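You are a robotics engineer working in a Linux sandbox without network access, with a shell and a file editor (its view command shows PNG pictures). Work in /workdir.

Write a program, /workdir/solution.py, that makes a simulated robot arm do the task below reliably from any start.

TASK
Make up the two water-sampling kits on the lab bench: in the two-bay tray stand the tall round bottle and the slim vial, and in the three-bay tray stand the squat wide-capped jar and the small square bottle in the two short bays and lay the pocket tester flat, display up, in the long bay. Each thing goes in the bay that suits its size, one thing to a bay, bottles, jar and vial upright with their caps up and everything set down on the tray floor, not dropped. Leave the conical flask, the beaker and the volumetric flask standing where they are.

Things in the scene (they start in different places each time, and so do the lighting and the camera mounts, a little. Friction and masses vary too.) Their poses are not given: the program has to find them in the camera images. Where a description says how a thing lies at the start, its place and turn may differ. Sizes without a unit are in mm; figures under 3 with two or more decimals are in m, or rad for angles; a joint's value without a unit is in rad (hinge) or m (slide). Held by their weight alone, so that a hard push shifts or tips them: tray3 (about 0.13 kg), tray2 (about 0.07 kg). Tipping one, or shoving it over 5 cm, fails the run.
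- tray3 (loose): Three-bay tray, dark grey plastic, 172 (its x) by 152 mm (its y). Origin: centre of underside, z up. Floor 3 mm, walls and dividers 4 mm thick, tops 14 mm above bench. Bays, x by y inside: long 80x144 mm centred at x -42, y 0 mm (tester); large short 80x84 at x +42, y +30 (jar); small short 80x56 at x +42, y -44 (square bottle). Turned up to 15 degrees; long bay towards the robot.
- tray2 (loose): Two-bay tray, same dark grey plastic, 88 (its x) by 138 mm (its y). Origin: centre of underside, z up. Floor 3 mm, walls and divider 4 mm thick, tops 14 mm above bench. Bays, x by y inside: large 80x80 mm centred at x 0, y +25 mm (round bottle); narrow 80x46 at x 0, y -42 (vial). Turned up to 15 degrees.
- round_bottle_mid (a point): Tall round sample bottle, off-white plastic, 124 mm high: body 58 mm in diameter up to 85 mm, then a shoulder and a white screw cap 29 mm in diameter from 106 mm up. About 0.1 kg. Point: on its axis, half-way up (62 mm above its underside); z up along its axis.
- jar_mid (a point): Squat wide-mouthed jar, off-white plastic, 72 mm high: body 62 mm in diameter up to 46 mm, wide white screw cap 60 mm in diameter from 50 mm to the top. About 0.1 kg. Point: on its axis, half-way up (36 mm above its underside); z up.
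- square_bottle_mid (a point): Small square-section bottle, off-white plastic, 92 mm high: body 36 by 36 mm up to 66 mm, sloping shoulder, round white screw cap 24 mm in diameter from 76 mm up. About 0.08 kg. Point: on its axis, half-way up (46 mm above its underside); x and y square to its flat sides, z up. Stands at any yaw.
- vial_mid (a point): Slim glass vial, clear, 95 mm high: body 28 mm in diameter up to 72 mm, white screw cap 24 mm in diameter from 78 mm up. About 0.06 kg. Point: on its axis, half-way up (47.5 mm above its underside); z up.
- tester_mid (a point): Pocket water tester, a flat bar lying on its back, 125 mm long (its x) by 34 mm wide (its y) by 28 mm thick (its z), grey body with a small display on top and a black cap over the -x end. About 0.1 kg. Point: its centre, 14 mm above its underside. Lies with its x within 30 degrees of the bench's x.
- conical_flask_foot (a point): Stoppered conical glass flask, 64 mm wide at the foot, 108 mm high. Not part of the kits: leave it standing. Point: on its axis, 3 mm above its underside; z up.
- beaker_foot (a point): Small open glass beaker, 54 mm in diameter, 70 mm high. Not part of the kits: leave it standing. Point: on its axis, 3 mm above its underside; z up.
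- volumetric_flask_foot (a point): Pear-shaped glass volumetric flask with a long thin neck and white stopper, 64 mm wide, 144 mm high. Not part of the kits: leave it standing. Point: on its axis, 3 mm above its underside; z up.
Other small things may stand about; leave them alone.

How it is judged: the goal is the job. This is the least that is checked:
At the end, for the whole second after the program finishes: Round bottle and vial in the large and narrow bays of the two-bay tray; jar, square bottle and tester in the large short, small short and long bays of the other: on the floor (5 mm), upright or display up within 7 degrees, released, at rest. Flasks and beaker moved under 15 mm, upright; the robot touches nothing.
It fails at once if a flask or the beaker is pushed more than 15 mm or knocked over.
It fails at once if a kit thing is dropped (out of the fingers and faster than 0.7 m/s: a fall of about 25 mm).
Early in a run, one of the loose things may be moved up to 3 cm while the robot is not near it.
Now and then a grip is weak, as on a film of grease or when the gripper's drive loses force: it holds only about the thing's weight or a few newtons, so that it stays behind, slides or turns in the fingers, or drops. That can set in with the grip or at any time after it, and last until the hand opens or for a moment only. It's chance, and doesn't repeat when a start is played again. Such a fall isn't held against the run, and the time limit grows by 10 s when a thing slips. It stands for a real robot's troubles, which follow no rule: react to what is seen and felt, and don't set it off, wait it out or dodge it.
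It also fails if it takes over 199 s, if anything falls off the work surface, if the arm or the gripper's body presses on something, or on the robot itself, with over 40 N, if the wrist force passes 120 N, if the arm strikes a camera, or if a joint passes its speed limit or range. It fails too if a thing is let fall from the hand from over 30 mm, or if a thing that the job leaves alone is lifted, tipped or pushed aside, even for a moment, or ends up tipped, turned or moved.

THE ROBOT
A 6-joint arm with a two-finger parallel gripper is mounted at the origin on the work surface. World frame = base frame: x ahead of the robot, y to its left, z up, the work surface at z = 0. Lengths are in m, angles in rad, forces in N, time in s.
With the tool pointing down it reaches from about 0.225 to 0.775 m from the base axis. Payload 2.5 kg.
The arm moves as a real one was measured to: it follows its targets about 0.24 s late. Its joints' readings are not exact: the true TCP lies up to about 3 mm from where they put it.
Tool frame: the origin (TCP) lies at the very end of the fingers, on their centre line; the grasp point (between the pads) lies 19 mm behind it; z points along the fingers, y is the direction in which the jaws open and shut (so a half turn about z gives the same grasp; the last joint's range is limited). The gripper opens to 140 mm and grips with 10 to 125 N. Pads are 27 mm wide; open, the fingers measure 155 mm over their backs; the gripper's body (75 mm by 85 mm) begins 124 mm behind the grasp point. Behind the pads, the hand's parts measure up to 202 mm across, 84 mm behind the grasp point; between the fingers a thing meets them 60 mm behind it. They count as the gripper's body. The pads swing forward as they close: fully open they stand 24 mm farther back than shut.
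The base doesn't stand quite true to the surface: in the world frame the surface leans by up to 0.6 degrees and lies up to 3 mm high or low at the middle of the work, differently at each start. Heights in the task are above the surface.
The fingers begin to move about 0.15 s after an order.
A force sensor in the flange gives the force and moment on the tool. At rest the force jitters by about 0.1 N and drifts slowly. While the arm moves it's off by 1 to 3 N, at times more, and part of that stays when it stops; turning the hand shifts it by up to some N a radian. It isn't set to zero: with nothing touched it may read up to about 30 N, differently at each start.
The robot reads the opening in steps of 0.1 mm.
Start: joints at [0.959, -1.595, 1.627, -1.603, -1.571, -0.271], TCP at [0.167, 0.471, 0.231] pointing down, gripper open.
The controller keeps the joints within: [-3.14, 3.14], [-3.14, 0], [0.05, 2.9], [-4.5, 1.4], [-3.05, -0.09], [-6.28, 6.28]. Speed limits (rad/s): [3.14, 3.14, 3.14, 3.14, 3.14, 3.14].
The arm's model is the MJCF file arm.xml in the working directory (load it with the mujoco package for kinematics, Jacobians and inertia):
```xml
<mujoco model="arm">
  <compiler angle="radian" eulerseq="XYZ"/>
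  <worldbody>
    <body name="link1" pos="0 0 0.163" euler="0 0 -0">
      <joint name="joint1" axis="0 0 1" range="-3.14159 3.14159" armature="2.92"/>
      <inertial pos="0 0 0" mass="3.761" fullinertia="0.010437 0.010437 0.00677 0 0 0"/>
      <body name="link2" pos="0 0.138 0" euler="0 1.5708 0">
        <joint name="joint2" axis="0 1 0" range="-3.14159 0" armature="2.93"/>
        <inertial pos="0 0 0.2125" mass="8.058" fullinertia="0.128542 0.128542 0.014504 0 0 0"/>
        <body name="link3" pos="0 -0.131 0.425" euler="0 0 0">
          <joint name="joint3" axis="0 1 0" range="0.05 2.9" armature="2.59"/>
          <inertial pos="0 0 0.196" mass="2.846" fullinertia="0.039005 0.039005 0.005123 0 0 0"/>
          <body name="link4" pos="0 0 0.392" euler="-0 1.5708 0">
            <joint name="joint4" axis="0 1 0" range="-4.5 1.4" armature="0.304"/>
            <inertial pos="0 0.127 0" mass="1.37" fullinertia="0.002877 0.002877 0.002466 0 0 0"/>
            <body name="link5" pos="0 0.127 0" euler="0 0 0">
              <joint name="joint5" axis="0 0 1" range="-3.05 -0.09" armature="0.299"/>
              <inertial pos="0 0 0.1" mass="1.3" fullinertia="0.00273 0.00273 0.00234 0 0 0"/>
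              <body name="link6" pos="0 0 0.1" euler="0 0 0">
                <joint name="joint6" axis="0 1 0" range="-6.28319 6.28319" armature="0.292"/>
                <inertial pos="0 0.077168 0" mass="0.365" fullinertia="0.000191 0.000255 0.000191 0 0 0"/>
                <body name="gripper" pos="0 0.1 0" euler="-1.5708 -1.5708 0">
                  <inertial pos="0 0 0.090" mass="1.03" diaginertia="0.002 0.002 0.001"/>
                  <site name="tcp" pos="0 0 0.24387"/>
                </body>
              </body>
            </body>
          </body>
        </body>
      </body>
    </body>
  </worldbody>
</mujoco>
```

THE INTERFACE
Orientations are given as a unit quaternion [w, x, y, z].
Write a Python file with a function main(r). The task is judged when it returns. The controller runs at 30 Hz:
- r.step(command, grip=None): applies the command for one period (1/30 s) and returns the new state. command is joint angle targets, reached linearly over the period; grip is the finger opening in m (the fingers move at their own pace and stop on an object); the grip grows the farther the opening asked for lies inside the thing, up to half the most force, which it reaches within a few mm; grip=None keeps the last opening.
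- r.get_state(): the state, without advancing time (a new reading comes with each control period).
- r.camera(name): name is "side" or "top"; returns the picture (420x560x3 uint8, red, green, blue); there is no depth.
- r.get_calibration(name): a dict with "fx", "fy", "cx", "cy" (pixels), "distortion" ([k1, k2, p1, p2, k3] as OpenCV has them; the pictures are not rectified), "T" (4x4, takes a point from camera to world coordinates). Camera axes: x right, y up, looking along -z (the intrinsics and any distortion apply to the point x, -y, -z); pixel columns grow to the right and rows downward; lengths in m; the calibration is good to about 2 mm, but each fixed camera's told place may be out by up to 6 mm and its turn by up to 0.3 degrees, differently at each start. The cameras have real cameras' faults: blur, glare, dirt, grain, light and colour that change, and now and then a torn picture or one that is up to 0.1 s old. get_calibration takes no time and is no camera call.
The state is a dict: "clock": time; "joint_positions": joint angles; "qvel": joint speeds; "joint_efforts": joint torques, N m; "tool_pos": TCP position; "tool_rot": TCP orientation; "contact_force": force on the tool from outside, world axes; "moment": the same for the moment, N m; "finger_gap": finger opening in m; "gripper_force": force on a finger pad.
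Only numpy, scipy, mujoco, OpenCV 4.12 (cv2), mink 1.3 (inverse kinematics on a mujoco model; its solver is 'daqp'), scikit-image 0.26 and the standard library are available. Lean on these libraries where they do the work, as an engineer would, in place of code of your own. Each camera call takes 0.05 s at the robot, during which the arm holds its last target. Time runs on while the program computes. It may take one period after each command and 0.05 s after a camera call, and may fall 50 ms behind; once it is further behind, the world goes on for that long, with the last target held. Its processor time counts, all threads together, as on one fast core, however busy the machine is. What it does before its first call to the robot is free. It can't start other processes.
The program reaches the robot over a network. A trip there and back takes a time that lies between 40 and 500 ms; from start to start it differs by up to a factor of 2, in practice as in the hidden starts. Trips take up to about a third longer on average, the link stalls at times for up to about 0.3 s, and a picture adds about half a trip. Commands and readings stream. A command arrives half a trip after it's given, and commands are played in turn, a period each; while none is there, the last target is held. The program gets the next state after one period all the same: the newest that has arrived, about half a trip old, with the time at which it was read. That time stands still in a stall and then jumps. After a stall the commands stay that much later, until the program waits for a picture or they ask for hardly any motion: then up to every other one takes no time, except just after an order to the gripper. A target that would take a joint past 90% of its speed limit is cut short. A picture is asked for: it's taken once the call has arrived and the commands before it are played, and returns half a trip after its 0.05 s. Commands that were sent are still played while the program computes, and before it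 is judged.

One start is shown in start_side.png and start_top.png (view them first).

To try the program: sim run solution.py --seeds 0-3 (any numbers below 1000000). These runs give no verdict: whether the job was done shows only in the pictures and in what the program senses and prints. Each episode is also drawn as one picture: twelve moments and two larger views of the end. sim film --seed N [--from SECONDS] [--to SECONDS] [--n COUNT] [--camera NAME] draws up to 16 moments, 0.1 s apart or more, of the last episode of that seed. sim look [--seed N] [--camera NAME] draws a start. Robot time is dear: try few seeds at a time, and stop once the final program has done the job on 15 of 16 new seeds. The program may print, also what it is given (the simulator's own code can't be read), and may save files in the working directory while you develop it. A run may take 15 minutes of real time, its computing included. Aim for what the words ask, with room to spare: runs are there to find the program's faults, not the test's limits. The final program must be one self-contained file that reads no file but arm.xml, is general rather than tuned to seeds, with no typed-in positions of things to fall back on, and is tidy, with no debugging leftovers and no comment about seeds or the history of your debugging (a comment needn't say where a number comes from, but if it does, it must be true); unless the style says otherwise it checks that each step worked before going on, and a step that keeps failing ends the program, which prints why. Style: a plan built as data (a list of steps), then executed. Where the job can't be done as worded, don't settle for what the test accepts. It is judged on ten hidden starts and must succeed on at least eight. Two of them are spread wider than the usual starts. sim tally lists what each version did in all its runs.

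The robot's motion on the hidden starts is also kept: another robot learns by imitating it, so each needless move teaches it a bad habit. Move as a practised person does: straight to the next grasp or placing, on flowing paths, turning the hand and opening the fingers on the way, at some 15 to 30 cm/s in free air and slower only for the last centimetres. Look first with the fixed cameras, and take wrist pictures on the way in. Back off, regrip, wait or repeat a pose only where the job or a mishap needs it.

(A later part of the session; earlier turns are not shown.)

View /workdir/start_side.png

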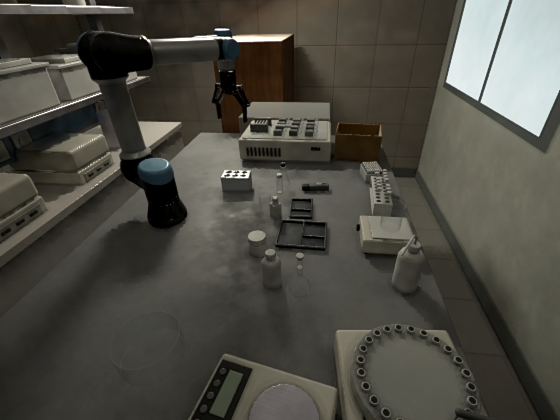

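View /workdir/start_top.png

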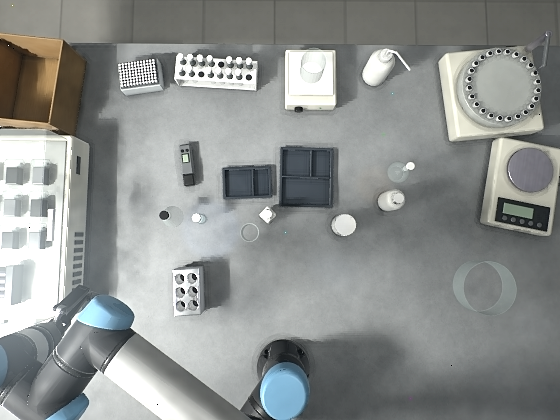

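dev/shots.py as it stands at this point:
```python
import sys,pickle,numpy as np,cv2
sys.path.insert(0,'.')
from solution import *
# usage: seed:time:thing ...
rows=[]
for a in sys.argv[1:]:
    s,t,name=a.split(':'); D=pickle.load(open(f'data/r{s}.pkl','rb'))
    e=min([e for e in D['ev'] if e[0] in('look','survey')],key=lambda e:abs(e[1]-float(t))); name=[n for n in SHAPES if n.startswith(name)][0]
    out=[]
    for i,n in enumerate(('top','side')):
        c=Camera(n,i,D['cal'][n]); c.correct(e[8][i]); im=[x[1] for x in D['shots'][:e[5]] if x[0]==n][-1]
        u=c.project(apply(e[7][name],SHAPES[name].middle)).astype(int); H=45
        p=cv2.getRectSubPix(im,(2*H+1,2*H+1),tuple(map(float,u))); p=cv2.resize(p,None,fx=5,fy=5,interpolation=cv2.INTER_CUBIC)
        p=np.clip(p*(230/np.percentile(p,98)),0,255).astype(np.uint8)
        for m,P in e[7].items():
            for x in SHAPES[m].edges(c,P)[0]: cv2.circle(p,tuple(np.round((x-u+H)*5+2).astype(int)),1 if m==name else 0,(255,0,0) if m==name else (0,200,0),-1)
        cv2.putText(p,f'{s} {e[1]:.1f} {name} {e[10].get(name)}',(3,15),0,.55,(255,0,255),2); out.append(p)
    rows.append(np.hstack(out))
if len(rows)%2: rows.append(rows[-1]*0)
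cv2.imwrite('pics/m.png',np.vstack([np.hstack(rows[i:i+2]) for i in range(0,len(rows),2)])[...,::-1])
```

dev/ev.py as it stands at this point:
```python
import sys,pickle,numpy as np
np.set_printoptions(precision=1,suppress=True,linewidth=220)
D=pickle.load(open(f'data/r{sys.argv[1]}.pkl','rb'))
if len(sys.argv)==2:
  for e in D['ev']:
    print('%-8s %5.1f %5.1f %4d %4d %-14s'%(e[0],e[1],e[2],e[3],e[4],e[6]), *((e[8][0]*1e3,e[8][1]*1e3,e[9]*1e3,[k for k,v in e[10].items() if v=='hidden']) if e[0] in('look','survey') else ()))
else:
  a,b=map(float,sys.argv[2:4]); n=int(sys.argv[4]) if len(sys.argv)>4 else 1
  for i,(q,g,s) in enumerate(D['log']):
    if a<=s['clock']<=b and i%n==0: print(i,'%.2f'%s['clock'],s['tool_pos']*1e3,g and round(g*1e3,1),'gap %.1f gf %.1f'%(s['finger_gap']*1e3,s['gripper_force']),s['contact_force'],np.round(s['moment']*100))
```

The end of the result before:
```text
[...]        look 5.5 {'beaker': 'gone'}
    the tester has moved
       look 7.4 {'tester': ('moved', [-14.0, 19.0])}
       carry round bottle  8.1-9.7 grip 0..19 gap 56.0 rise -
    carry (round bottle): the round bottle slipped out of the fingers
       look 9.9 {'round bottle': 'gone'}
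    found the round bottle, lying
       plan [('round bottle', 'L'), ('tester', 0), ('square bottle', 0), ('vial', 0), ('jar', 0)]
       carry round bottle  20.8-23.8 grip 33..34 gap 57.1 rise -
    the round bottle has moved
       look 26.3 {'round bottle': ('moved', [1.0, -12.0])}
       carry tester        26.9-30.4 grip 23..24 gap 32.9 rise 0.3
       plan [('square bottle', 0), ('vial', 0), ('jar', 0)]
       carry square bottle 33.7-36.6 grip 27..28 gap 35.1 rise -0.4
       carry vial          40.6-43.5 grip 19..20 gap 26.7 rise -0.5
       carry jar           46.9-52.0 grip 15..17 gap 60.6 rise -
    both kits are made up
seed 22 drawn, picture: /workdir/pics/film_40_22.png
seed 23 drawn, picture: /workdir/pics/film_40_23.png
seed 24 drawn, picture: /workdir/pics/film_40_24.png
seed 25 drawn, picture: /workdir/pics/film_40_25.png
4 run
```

View /workdir/pics/film_40_23.png

```bash
cd /workdir; python dev/shots.py 23:28.9:square 23:34.6:square 23:47.8:square 23:53.6:three 22:37:jar 22:64:jar 24:40:vial 24:46.5:vial;  cp pics/m.png pics/m2.png; python dev/shots.py 24:67:vial 24:16.2:beaker 25:20:round 25:26.3:round 25:55:jar 22:33.9:tester; python dev/ev.py 23 35 39.5 6; python dev/ev.py 25 22.5 24 2;  python dev/ev.py 25 50.3 52.3 3; python dev/ev.py 22 47 48.8 2; python dev/ev.py 24 56.5 58.2 2; python dev/ev.py 22 | cut -c1-50 | sed -n 20,40p
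```

View /workdir/pics/m2.png

View /workdir/pics/m.png

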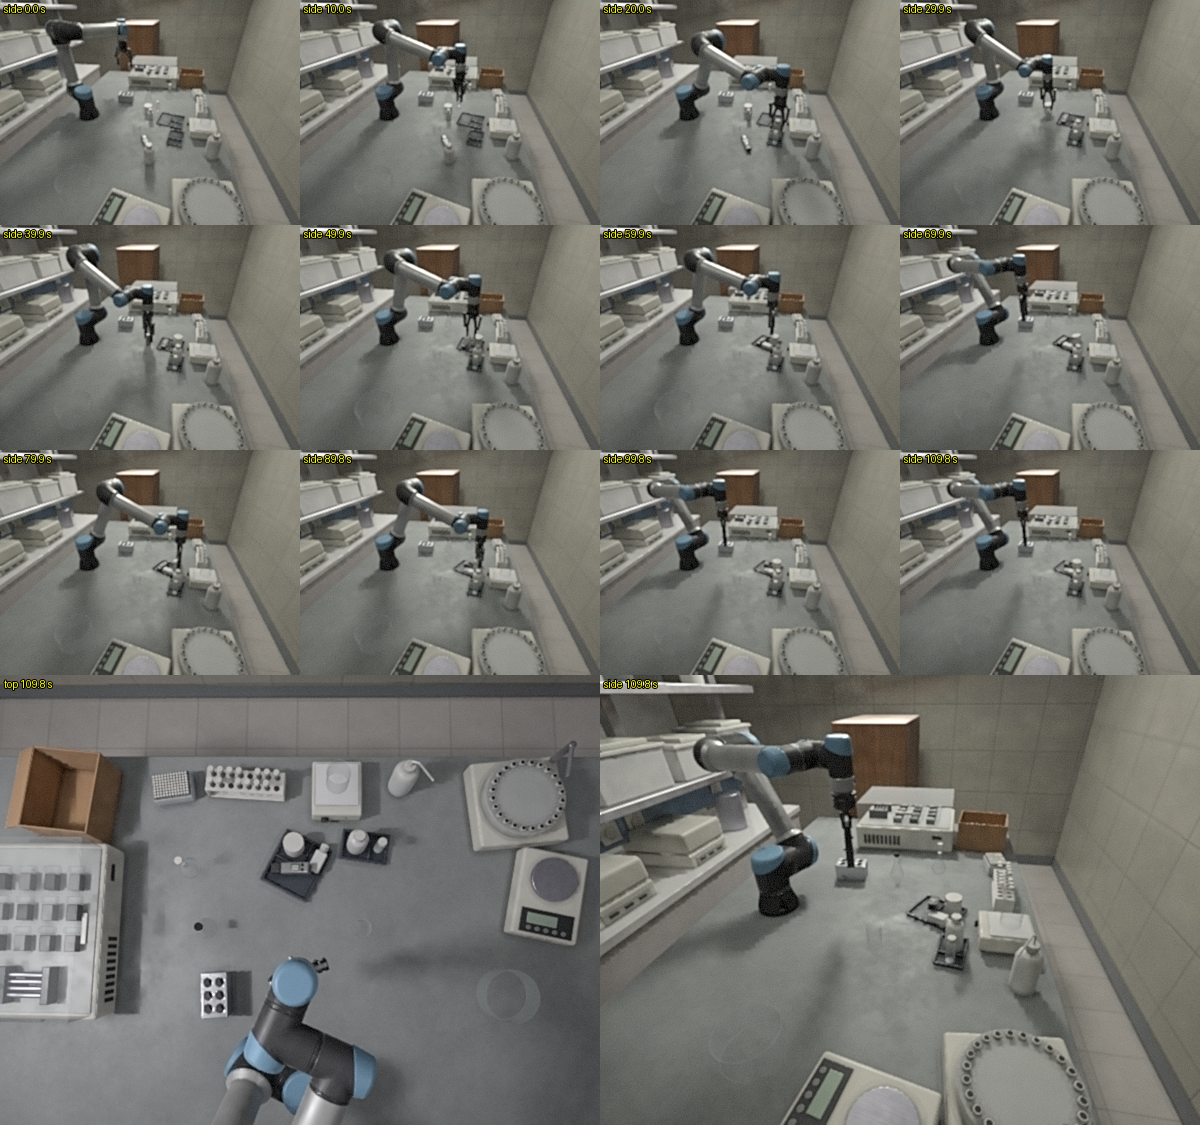

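```text
816 35.33 [464.6  13.9  39.3] 43.0 gap 43.2 gf 60.2 [-9.9  3.2  7.2] [12. 21. 18.]
822 35.53 [464.6  13.9  39.3] None gap 43.2 gf 60.2 [-9.7  3.4  7.2] [12. 21. 17.]
828 35.73 [464.2  14.   38.9] None gap 51.9 gf 0.0 [-9.8  3.1 -0.9] [-4. -6. 20.]
834 35.93 [464.2  14.   38.9] 49.0 gap 51.9 gf 0.0 [-9.7  2.8 -0.9] [-3. -6. 20.]
840 36.13 [464.2  14.   38.9] None gap 51.9 gf 0.0 [-9.3  2.8 -0.9] [-4. -6. 20.]
846 36.33 [464.6  13.9  39.4] None gap 43.2 gf 61.0 [-10.5   3.4   7.4] [ 5. 38. 20.]
852 36.53 [464.6  13.9  39.4] None gap 43.2 gf 61.0 [-10.4   3.5   7.3] [ 4. 36. 20.]
858 36.73 [464.6  13.9  39.4] 49.0 gap 43.2 gf 61.0 [-10.5   3.6   7.4] [ 5. 36. 20.]
864 36.93 [464.6  13.9  39.3] None gap 43.4 gf 56.8 [-9.7  3.1  5.3] [-1. 10. 21.]
870 37.13 [464.2  14.   38.9] None gap 51.9 gf 0.0 [-9.2  3.2 -0.8] [-3. -6. 18.]
876 37.33 [464.2  14.   38.9] 43.0 gap 51.9 gf 0.0 [-8.9  3.2 -0.7] [-4. -6. 19.]
882 37.53 [464.2  14.   38.9] None gap 49.7 gf 0.0 [-9.1  3.2 -0.9] [-3. -7. 19.]
888 37.73 [464.6  13.9  39.4] None gap 43.2 gf 61.0 [-10.4   3.2   7.5] [ 7. 39. 19.]
894 37.93 [464.6  13.9  39.4] 37.0 gap 43.2 gf 61.0 [-10.6   3.5   7.7] [ 6. 40. 19.]
900 38.13 [464.6  13.9  39.4] None gap 43.2 gf 61.0 [-10.4   3.6   7.1] [ 7. 40. 19.]
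906 38.33 [464.2  14.   39. ] None gap 48.3 gf 0.0 [-9.5  3.7 -1.2] [-3. -4. 19.]
912 38.53 [464.2  14.   38.9] None gap 51.9 gf 0.0 [-9.2  3.4 -0.7] [-4. -5. 18.]
918 38.73 [464.2  14.   38.9] 37.0 gap 51.9 gf 0.0 [-9.3  3.4 -0.7] [-4. -5. 18.]
924 38.93 [464.4  13.9  39.1] None gap 44.7 gf 34.8 [-10.8   4.2   8.6] [ 7. 55. 16.]
930 39.13 [464.6  13.9  39.4] None gap 43.2 gf 61.0 [-10.4   3.7   7.1] [ 5. 37. 18.]
936 39.33 [464.6  13.9  39.4] 48.6 gap 43.2 gf 61.0 [-10.5   4.1   7.1] [ 6. 36. 18.]
352 22.52 [598.   69.1 147.2] None gap 57.1 gf 33.2 [ 0.6 -3.9 -1.1] [-28.  -2.  -6.]
354 22.60 [600.6  49.1 147.3] None gap 57.1 gf 33.2 [-1.  -2.2  1.2] [-47.  -5.  -6.]
356 22.66 [602.7  33.6 147.3] None gap 57.1 gf 33.2 [-1.4 -6.2  0.5] [-62.  -7.  -6.]
358 22.73 [605.   15.8 147. ] None gap 57.1 gf 33.2 [ 0.5 -6.6  0.8] [-76.  -8.  -5.]
360 22.79 [607.4  -2.1 145.7] None gap 57.1 gf 33.2 [ 1.1 -5.9  2. ] [-90. -11.  -6.]
362 22.86 [609.8 -19.7 142.7] None gap 57.1 gf 33.2 [-0.1 -5.6  0.5] [-112.  -14.   -7.]
364 22.93 [612.1 -36.3 137.6] None gap 57.1 gf 33.2 [ 2.1 -8.9 -0.6] [-134.  -18.   -5.]
366 22.99 [613.9 -50.2 130.5] None gap 57.1 gf 33.2 [ 1.3 -8.2 -1.3] [-155.  -23.   -6.]
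368 23.06 [615.2 -60.5 121.9] None gap 57.1 gf 33.2 [ 1.5 -6.1 -2.6] [-167.  -24.   -6.]
370 23.12 [616.  -66.9 112.7] None gap 57.1 gf 33.2 [ 1.6 -7.8 -2.4] [-169.  -24.   -7.]
372 23.19 [616.4 -70.  103.3] None gap 57.1 gf 33.2 [ 1.  -6.7 -1.2] [-163.  -24.   -6.]
374 23.26 [616.5 -71.   94.2] None gap 57.1 gf 33.2 [ 0.8 -6.2 -1.7] [-156.  -23.   -6.]
376 23.32 [616.5 -71.1  85.7] None gap 57.1 gf 33.2 [ 0.8 -5.9 -1.5] [-157.  -25.   -7.]
378 23.39 [616.4 -71.1  78.5] None gap 57.1 gf 33.2 [ 0.4 -6.5 -1. ] [-156.  -24.   -7.]
380 23.46 [616.4 -71.   73.1] None gap 57.1 gf 33.2 [ 0.9 -4.8 -0.3] [-155.  -23.   -5.]
382 23.52 [616.4 -71.   69.4] None gap 57.1 gf 33.2 [ 0.6 -5.2 -0.3] [-155.  -24.   -6.]
384 23.59 [616.4 -71.   67.1] None gap 57.1 gf 33.2 [ 0.6 -5.4  0.4] [-155.  -24.   -6.]
386 23.66 [616.5 -71.   65.9] None gap 57.1 gf 33.2 [ 0.7 -5.1 -0.1] [-145.  -22.   -6.]
388 23.73 [616.5 -71.   65.1] None gap 57.1 gf 33.2 [ 0.4 -5.1 -0.6] [-155.  -23.   -5.]
390 23.79 [616.5 -71.   64.5] None gap 57.1 gf 33.8 [-0.6 -6.4  7.1] [-2. 28. 18.]
392 23.86 [616.7 -71.   64.3] 59.0 gap 57.1 gf 34.3 [-1.3 -6.7 13.1] [108.  67.  39.]
394 23.93 [616.9 -71.1  64.1] 65.0 gap 57.3 gf 34.8 [-2.3 -8.1 19.1] [223. 108.  58.]
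396 23.99 [617.  -71.1  63.9] 71.0 gap 57.3 gf 35.0 [-2.  -8.7 24.3] [329. 115.  55.]
1098 50.39 [633.4 189.2  94.9] None gap 60.6 gf 16.1 [ 0.5 -4.5 -0.4] [17.  1. -8.]
1101 50.49 [633.5 189.3  79.3] None gap 60.6 gf 16.1 [ 0.1 -4.3  0.9] [15.  1. -8.]
1104 50.60 [633.4 189.3  62.5] None gap 60.6 gf 16.1 [-0.1 -3.6 -0.6] [14.  2. -7.]
1107 50.69 [633.3 189.3  50.1] None gap 60.6 gf 16.1 [ 0.6 -6.  -1.8] [15. -0. -8.]
1110 50.79 [633.2 189.3  40.6] None gap 60.6 gf 16.1 [ 0.9 -5.7 -1.6] [16.  2. -8.]
1113 50.89 [633.3 189.2  35.4] None gap 60.6 gf 16.1 [ 1.  -5.  -1.3] [14.  1. -8.]
1116 50.99 [633.3 189.2  33.2] None gap 60.6 gf 16.1 [ 1.4 -4.9 -0.6] [16.  2. -7.]
1119 51.09 [633.3 189.2  32. ] None gap 60.6 gf 16.1 [ 1.  -5.2 -0. ] [16.  1. -8.]
1122 51.19 [633.4 189.2  31. ] None gap 60.6 gf 16.1 [ 0.6 -5.1 -0.1] [14.  2. -8.]
1125 51.29 [633.4 189.3  30. ] None gap 60.6 gf 16.1 [ 0.9 -5.1 -0.2] [14.  1. -8.]
1128 51.39 [633.5 189.3  29.1] None gap 60.6 gf 15.0 [ 1.3 -5.   2.4] [11. -0. -7.]
1131 51.49 [633.6 189.3  28.3] None gap 60.6 gf 15.4 [ 0.6 -5.1  2.7] [12.  9. -7.]
1134 51.59 [633.6 189.3  27.4] None gap 60.6 gf 15.7 [ 0.4 -5.5  2.6] [13. 14. -7.]
1137 51.69 [633.6 189.3  26.4] None gap 60.6 gf 16.1 [ 0.  -5.7  2.1] [11. 18. -7.]
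1140 51.79 [633.5 189.3  25.3] None gap 60.6 gf 16.5 [ 0.1 -5.8  2.1] [11. 22. -8.]
1143 51.89 [633.6 189.3  24.3] None gap 60.6 gf 16.9 [ 0.6 -5.6  2.7] [11. 27. -8.]
1146 51.99 [633.5 189.2  23.3] 63.0 gap 60.6 gf 17.3 [ 0.3 -6.2  2.3] [10. 28. -8.]
1149 52.09 [633.5 189.2  22.3] 72.0 gap 60.6 gf 17.7 [-0.2 -5.9  2.7] [11. 30. -7.]
1152 52.19 [633.5 189.3  21.5] None gap 60.7 gf 15.4 [-0.1 -5.6  2.1] [ 9. 26. -8.]
1155 52.29 [633.6 189.3  21.3] None gap 63.8 gf 0.0 [ 0.7 -6.2  1.1] [15.  0. -8.]
948 47.00 [ 630.1 -144.8   98.9] None gap 60.6 gf 15.8 [ -1.4  -4.8 -13.6] [112. -38.  -7.]
950 47.07 [ 630.5 -146.2   98.9] None gap 60.6 gf 15.8 [ -1.6  -5.7 -12.2] [128. -34.  -9.]
952 47.13 [ 631.1 -147.5   98.8] None gap 60.6 gf 15.8 [ -1.3  -5.4 -13.2] [146. -28. -10.]
954 47.20 [ 631.6 -148.8   98.8] None gap 60.6 gf 15.8 [ -0.5  -5.7 -13. ] [158. -19. -12.]
956 47.27 [ 632.3 -150.2   98.7] None gap 60.6 gf 15.8 [ -0.8  -5.7 -14.3] [172.  -6. -15.]
958 47.33 [ 632.9 -151.3   98.1] None gap 60.6 gf 15.8 [  1.1  -4.7 -13.5] [185.   8. -14.]
960 47.40 [ 633.3 -152.3   96.2] None gap 60.6 gf 15.8 [ -0.8  -3.8 -12.7] [192.  22. -19.]
962 47.47 [ 633.5 -153.1   92.7] None gap 60.6 gf 15.8 [ -0.9  -4.1 -13.8] [199.  39. -25.]
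964 47.53 [ 633.3 -153.7   87.2] None gap 60.6 gf 15.8 [ -1.   -5.1 -13.8] [204.  49. -25.]
966 47.60 [ 633.2 -154.1   80. ] None gap 60.6 gf 15.8 [ -1.1  -5.8 -14.4] [206.  53. -27.]
968 47.67 [ 633.  -154.3   71.7] None gap 60.6 gf 15.8 [ -1.   -6.4 -13.5] [209.  55. -25.]
970 47.73 [ 633.  -154.5   63. ] None gap 60.6 gf 15.8 [ -1.   -6.4 -13.4] [210.  53. -23.]
972 47.80 [ 633.  -154.6   54.9] None gap 60.6 gf 15.8 [ -1.8  -6.1 -14. ] [211.  54. -23.]
974 47.87 [ 632.9 -154.6   48. ] None gap 60.6 gf 15.8 [ -1.2  -6.  -15. ] [214.  54. -24.]
976 47.93 [ 633.  -154.7   43.1] None gap 60.6 gf 15.8 [ -0.7  -5.4 -14.2] [210.  51. -20.]
978 48.00 [ 632.9 -154.7   39.6] None gap 60.6 gf 15.8 [ -0.9  -6.1 -14.2] [210.  52. -22.]
980 48.07 [ 632.9 -154.7   37.5] None gap 60.6 gf 15.8 [ -0.6  -6.4 -14.1] [209.  51. -22.]
982 48.13 [ 633.  -154.7   36.4] None gap 60.6 gf 15.8 [ -1.5  -6.4 -14.1] [207.  51. -21.]
984 48.20 [ 633.  -154.7   35.6] None gap 60.6 gf 15.8 [ -1.   -6.  -13.9] [205.  51. -22.]
986 48.27 [ 633.  -154.7   35. ] None gap 60.6 gf 15.8 [ -1.3  -6.2 -13.9] [205.  51. -22.]
988 48.33 [ 633.  -154.7   34.3] None gap 60.6 gf 15.8 [ -1.2  -6.3 -13.7] [205.  51. -23.]
990 48.40 [ 633.1 -154.8   33.8] None gap 60.6 gf 15.9 [ -1.9  -6.5 -11.3] [140.  60. -36.]
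992 48.47 [ 633.2 -155.    33.5] None gap 60.6 gf 16.1 [-2.5 -6.4 -7.8] [ 75.  75. -51.]
994 48.53 [ 633.3 -155.1   33.2] 63.0 gap 60.6 gf 16.2 [-3.6 -6.8 -4.9] [  8.  92. -70.]
996 48.60 [ 633.4 -155.3   33. ] 69.0 gap 60.6 gf 16.2 [-3.1 -7.8 -4.2] [-42.  70. -59.]
998 48.67 [ 633.5 -155.4   32.5] 75.0 gap 60.6 gf 16.2 [-2.7 -8.5 -2.8] [-83.  61. -58.]
1000 48.73 [ 633.5 -155.6   32.2] None gap 60.6 gf 16.4 [-4.6 -8.   0.4] [-139.   97.  -98.]
1002 48.80 [ 633.6 -155.6   32.2] None gap 60.6 gf 16.4 [-5.  -7.3  1.6] [-146.  108. -111.]
1092 56.50 [448.  211.6 181.5] None gap 26.5 gf 16.0 [-1.2 -0.2  2.1] [-6.  9. -3.]
1094 56.57 [454.3 205.1 181.4] None gap 26.5 gf 16.0 [-1.3  0.7  2. ] [-5. 26. -4.]
1096 56.63 [460.7 198.6 181.2] None gap 26.5 gf 16.0 [ 0.3 -0.   2.8] [-1. 41. -2.]
1098 56.69 [466.4 192.9 180.3] None gap 26.5 gf 16.0 [-1.  -1.7  2.9] [ 4. 52. -3.]
1100 56.77 [473.7 185.6 177.4] None gap 26.5 gf 16.0 [-0.6  0.7  3.9] [14. 69. -3.]
1102 56.83 [480.2 179.1 172.7] None gap 26.5 gf 16.0 [0.7 0.8 2.7] [24. 81. -4.]
1104 56.90 [486.6 172.6 165.9] None gap 26.5 gf 16.0 [0.2 1.1 2.6] [34. 91. -5.]
1106 56.97 [493.1 166.1 157.3] None gap 26.5 gf 16.0 [ 1.6 -0.3  1.4] [ 46. 102.  -3.]
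1108 57.03 [499.3 159.7 147.7] None gap 26.5 gf 16.0 [-0.2  0.7  0.4] [ 63. 110.  -3.]
1110 57.10 [504.9 153.9 137.7] None gap 26.5 gf 16.0 [-0.1  0.5  0.5] [ 81. 115.  -1.]
1112 57.17 [509.6 149.2 127.7] None gap 26.5 gf 16.0 [-0.8  0.6  0.9] [ 95. 116.   1.]
1114 57.23 [513.  145.7 117.7] None gap 26.5 gf 16.0 [-0.5 -0.5  2. ] [104. 117.   4.]
1116 57.30 [515.2 143.5 107.7] None gap 26.5 gf 16.0 [ 0.1 -0.6  0.5] [110. 118.   5.]
1118 57.37 [516.3 142.4  97.8] None gap 26.5 gf 16.0 [1.8 0.6 2.4] [111. 117.   3.]
1120 57.43 [516.7 141.9  88. ] None gap 26.5 gf 16.0 [ 1.3 -0.2  1.2] [109. 117.   2.]
1122 57.50 [516.8 141.7  79.2] None gap 26.5 gf 16.0 [ 0.6 -0.1  2.3] [111. 121.   1.]
1124 57.57 [516.8 141.5  71.7] None gap 26.5 gf 16.0 [1.5 0.4 2.7] [112. 121.  -0.]
1126 57.63 [516.8 141.5  66.3] None gap 26.5 gf 16.0 [ 1.2 -0.5  1.6] [111. 120.   0.]
1128 57.70 [516.8 141.5  62.6] None gap 26.5 gf 16.0 [ 0.6 -0.2  1.7] [110. 120.   2.]
1130 57.77 [516.8 141.5  60.5] None gap 26.5 gf 16.0 [ 0.8 -0.2  1.6] [109. 118.   1.]
1132 57.83 [516.8 141.5  59.3] None gap 26.5 gf 16.0 [1.1 0.5 1.6] [108. 117.  -0.]
1134 57.90 [517.  141.3  58.9] None gap 26.5 gf 16.4 [-0.4  0.1  8.1] [ -1.  39. -28.]
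1136 57.97 [517.3 141.3  58.8] 29.0 gap 26.5 gf 16.7 [-1.  -0.2 12.7] [-71. -15. -44.]
1138 58.03 [517.6 141.2  58.7] 35.0 gap 26.5 gf 17.0 [-1.9  0.4 16.4] [-136.  -68.  -57.]
1140 58.10 [517.9 141.2  58.5] 41.0 gap 26.7 gf 17.2 [-2.8  0.2 20.6] [-203. -123.  -70.]
1142 58.17 [518.1 141.1  58.5] None gap 26.7 gf 17.3 [-3.2  0.2 22.5] [-230. -137.  -80.]
release   28.6  28.9  614  626 square bottle 
reach     28.9  30.6  626  677 jar           
look      30.9  31.6  683  683                [ 3.
grasp     30.6  31.6  677  683 jar           
carry     31.6  33.7  683  743 jar           
look      33.9  35.2  749  749                [ 3.
recover   33.7  35.2  743  749               
make_way  35.2  37.3  749  811               
look      37.4  38.8  815  815                [ 3.
search    37.3  41.6  811  815               
plan      41.6  41.7  815  815               
reach     41.7  43.8  815  878 jar           
look      44.0  44.8  884  884                [ 3.
grasp     43.8  44.8  878  884 jar           
carry     44.8  48.5  884  994 jar           
release   48.5  48.9  994 1006 jar           
reach     48.9  52.3 1006 1105 tester        
look      52.5  53.3 1111 1111                [ 3.
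grasp     52.3  53.3 1105 1111 tester        
carry     53.3  54.6 1111 1150 tester        
release   54.6  55.0 1150 1162 tester
```

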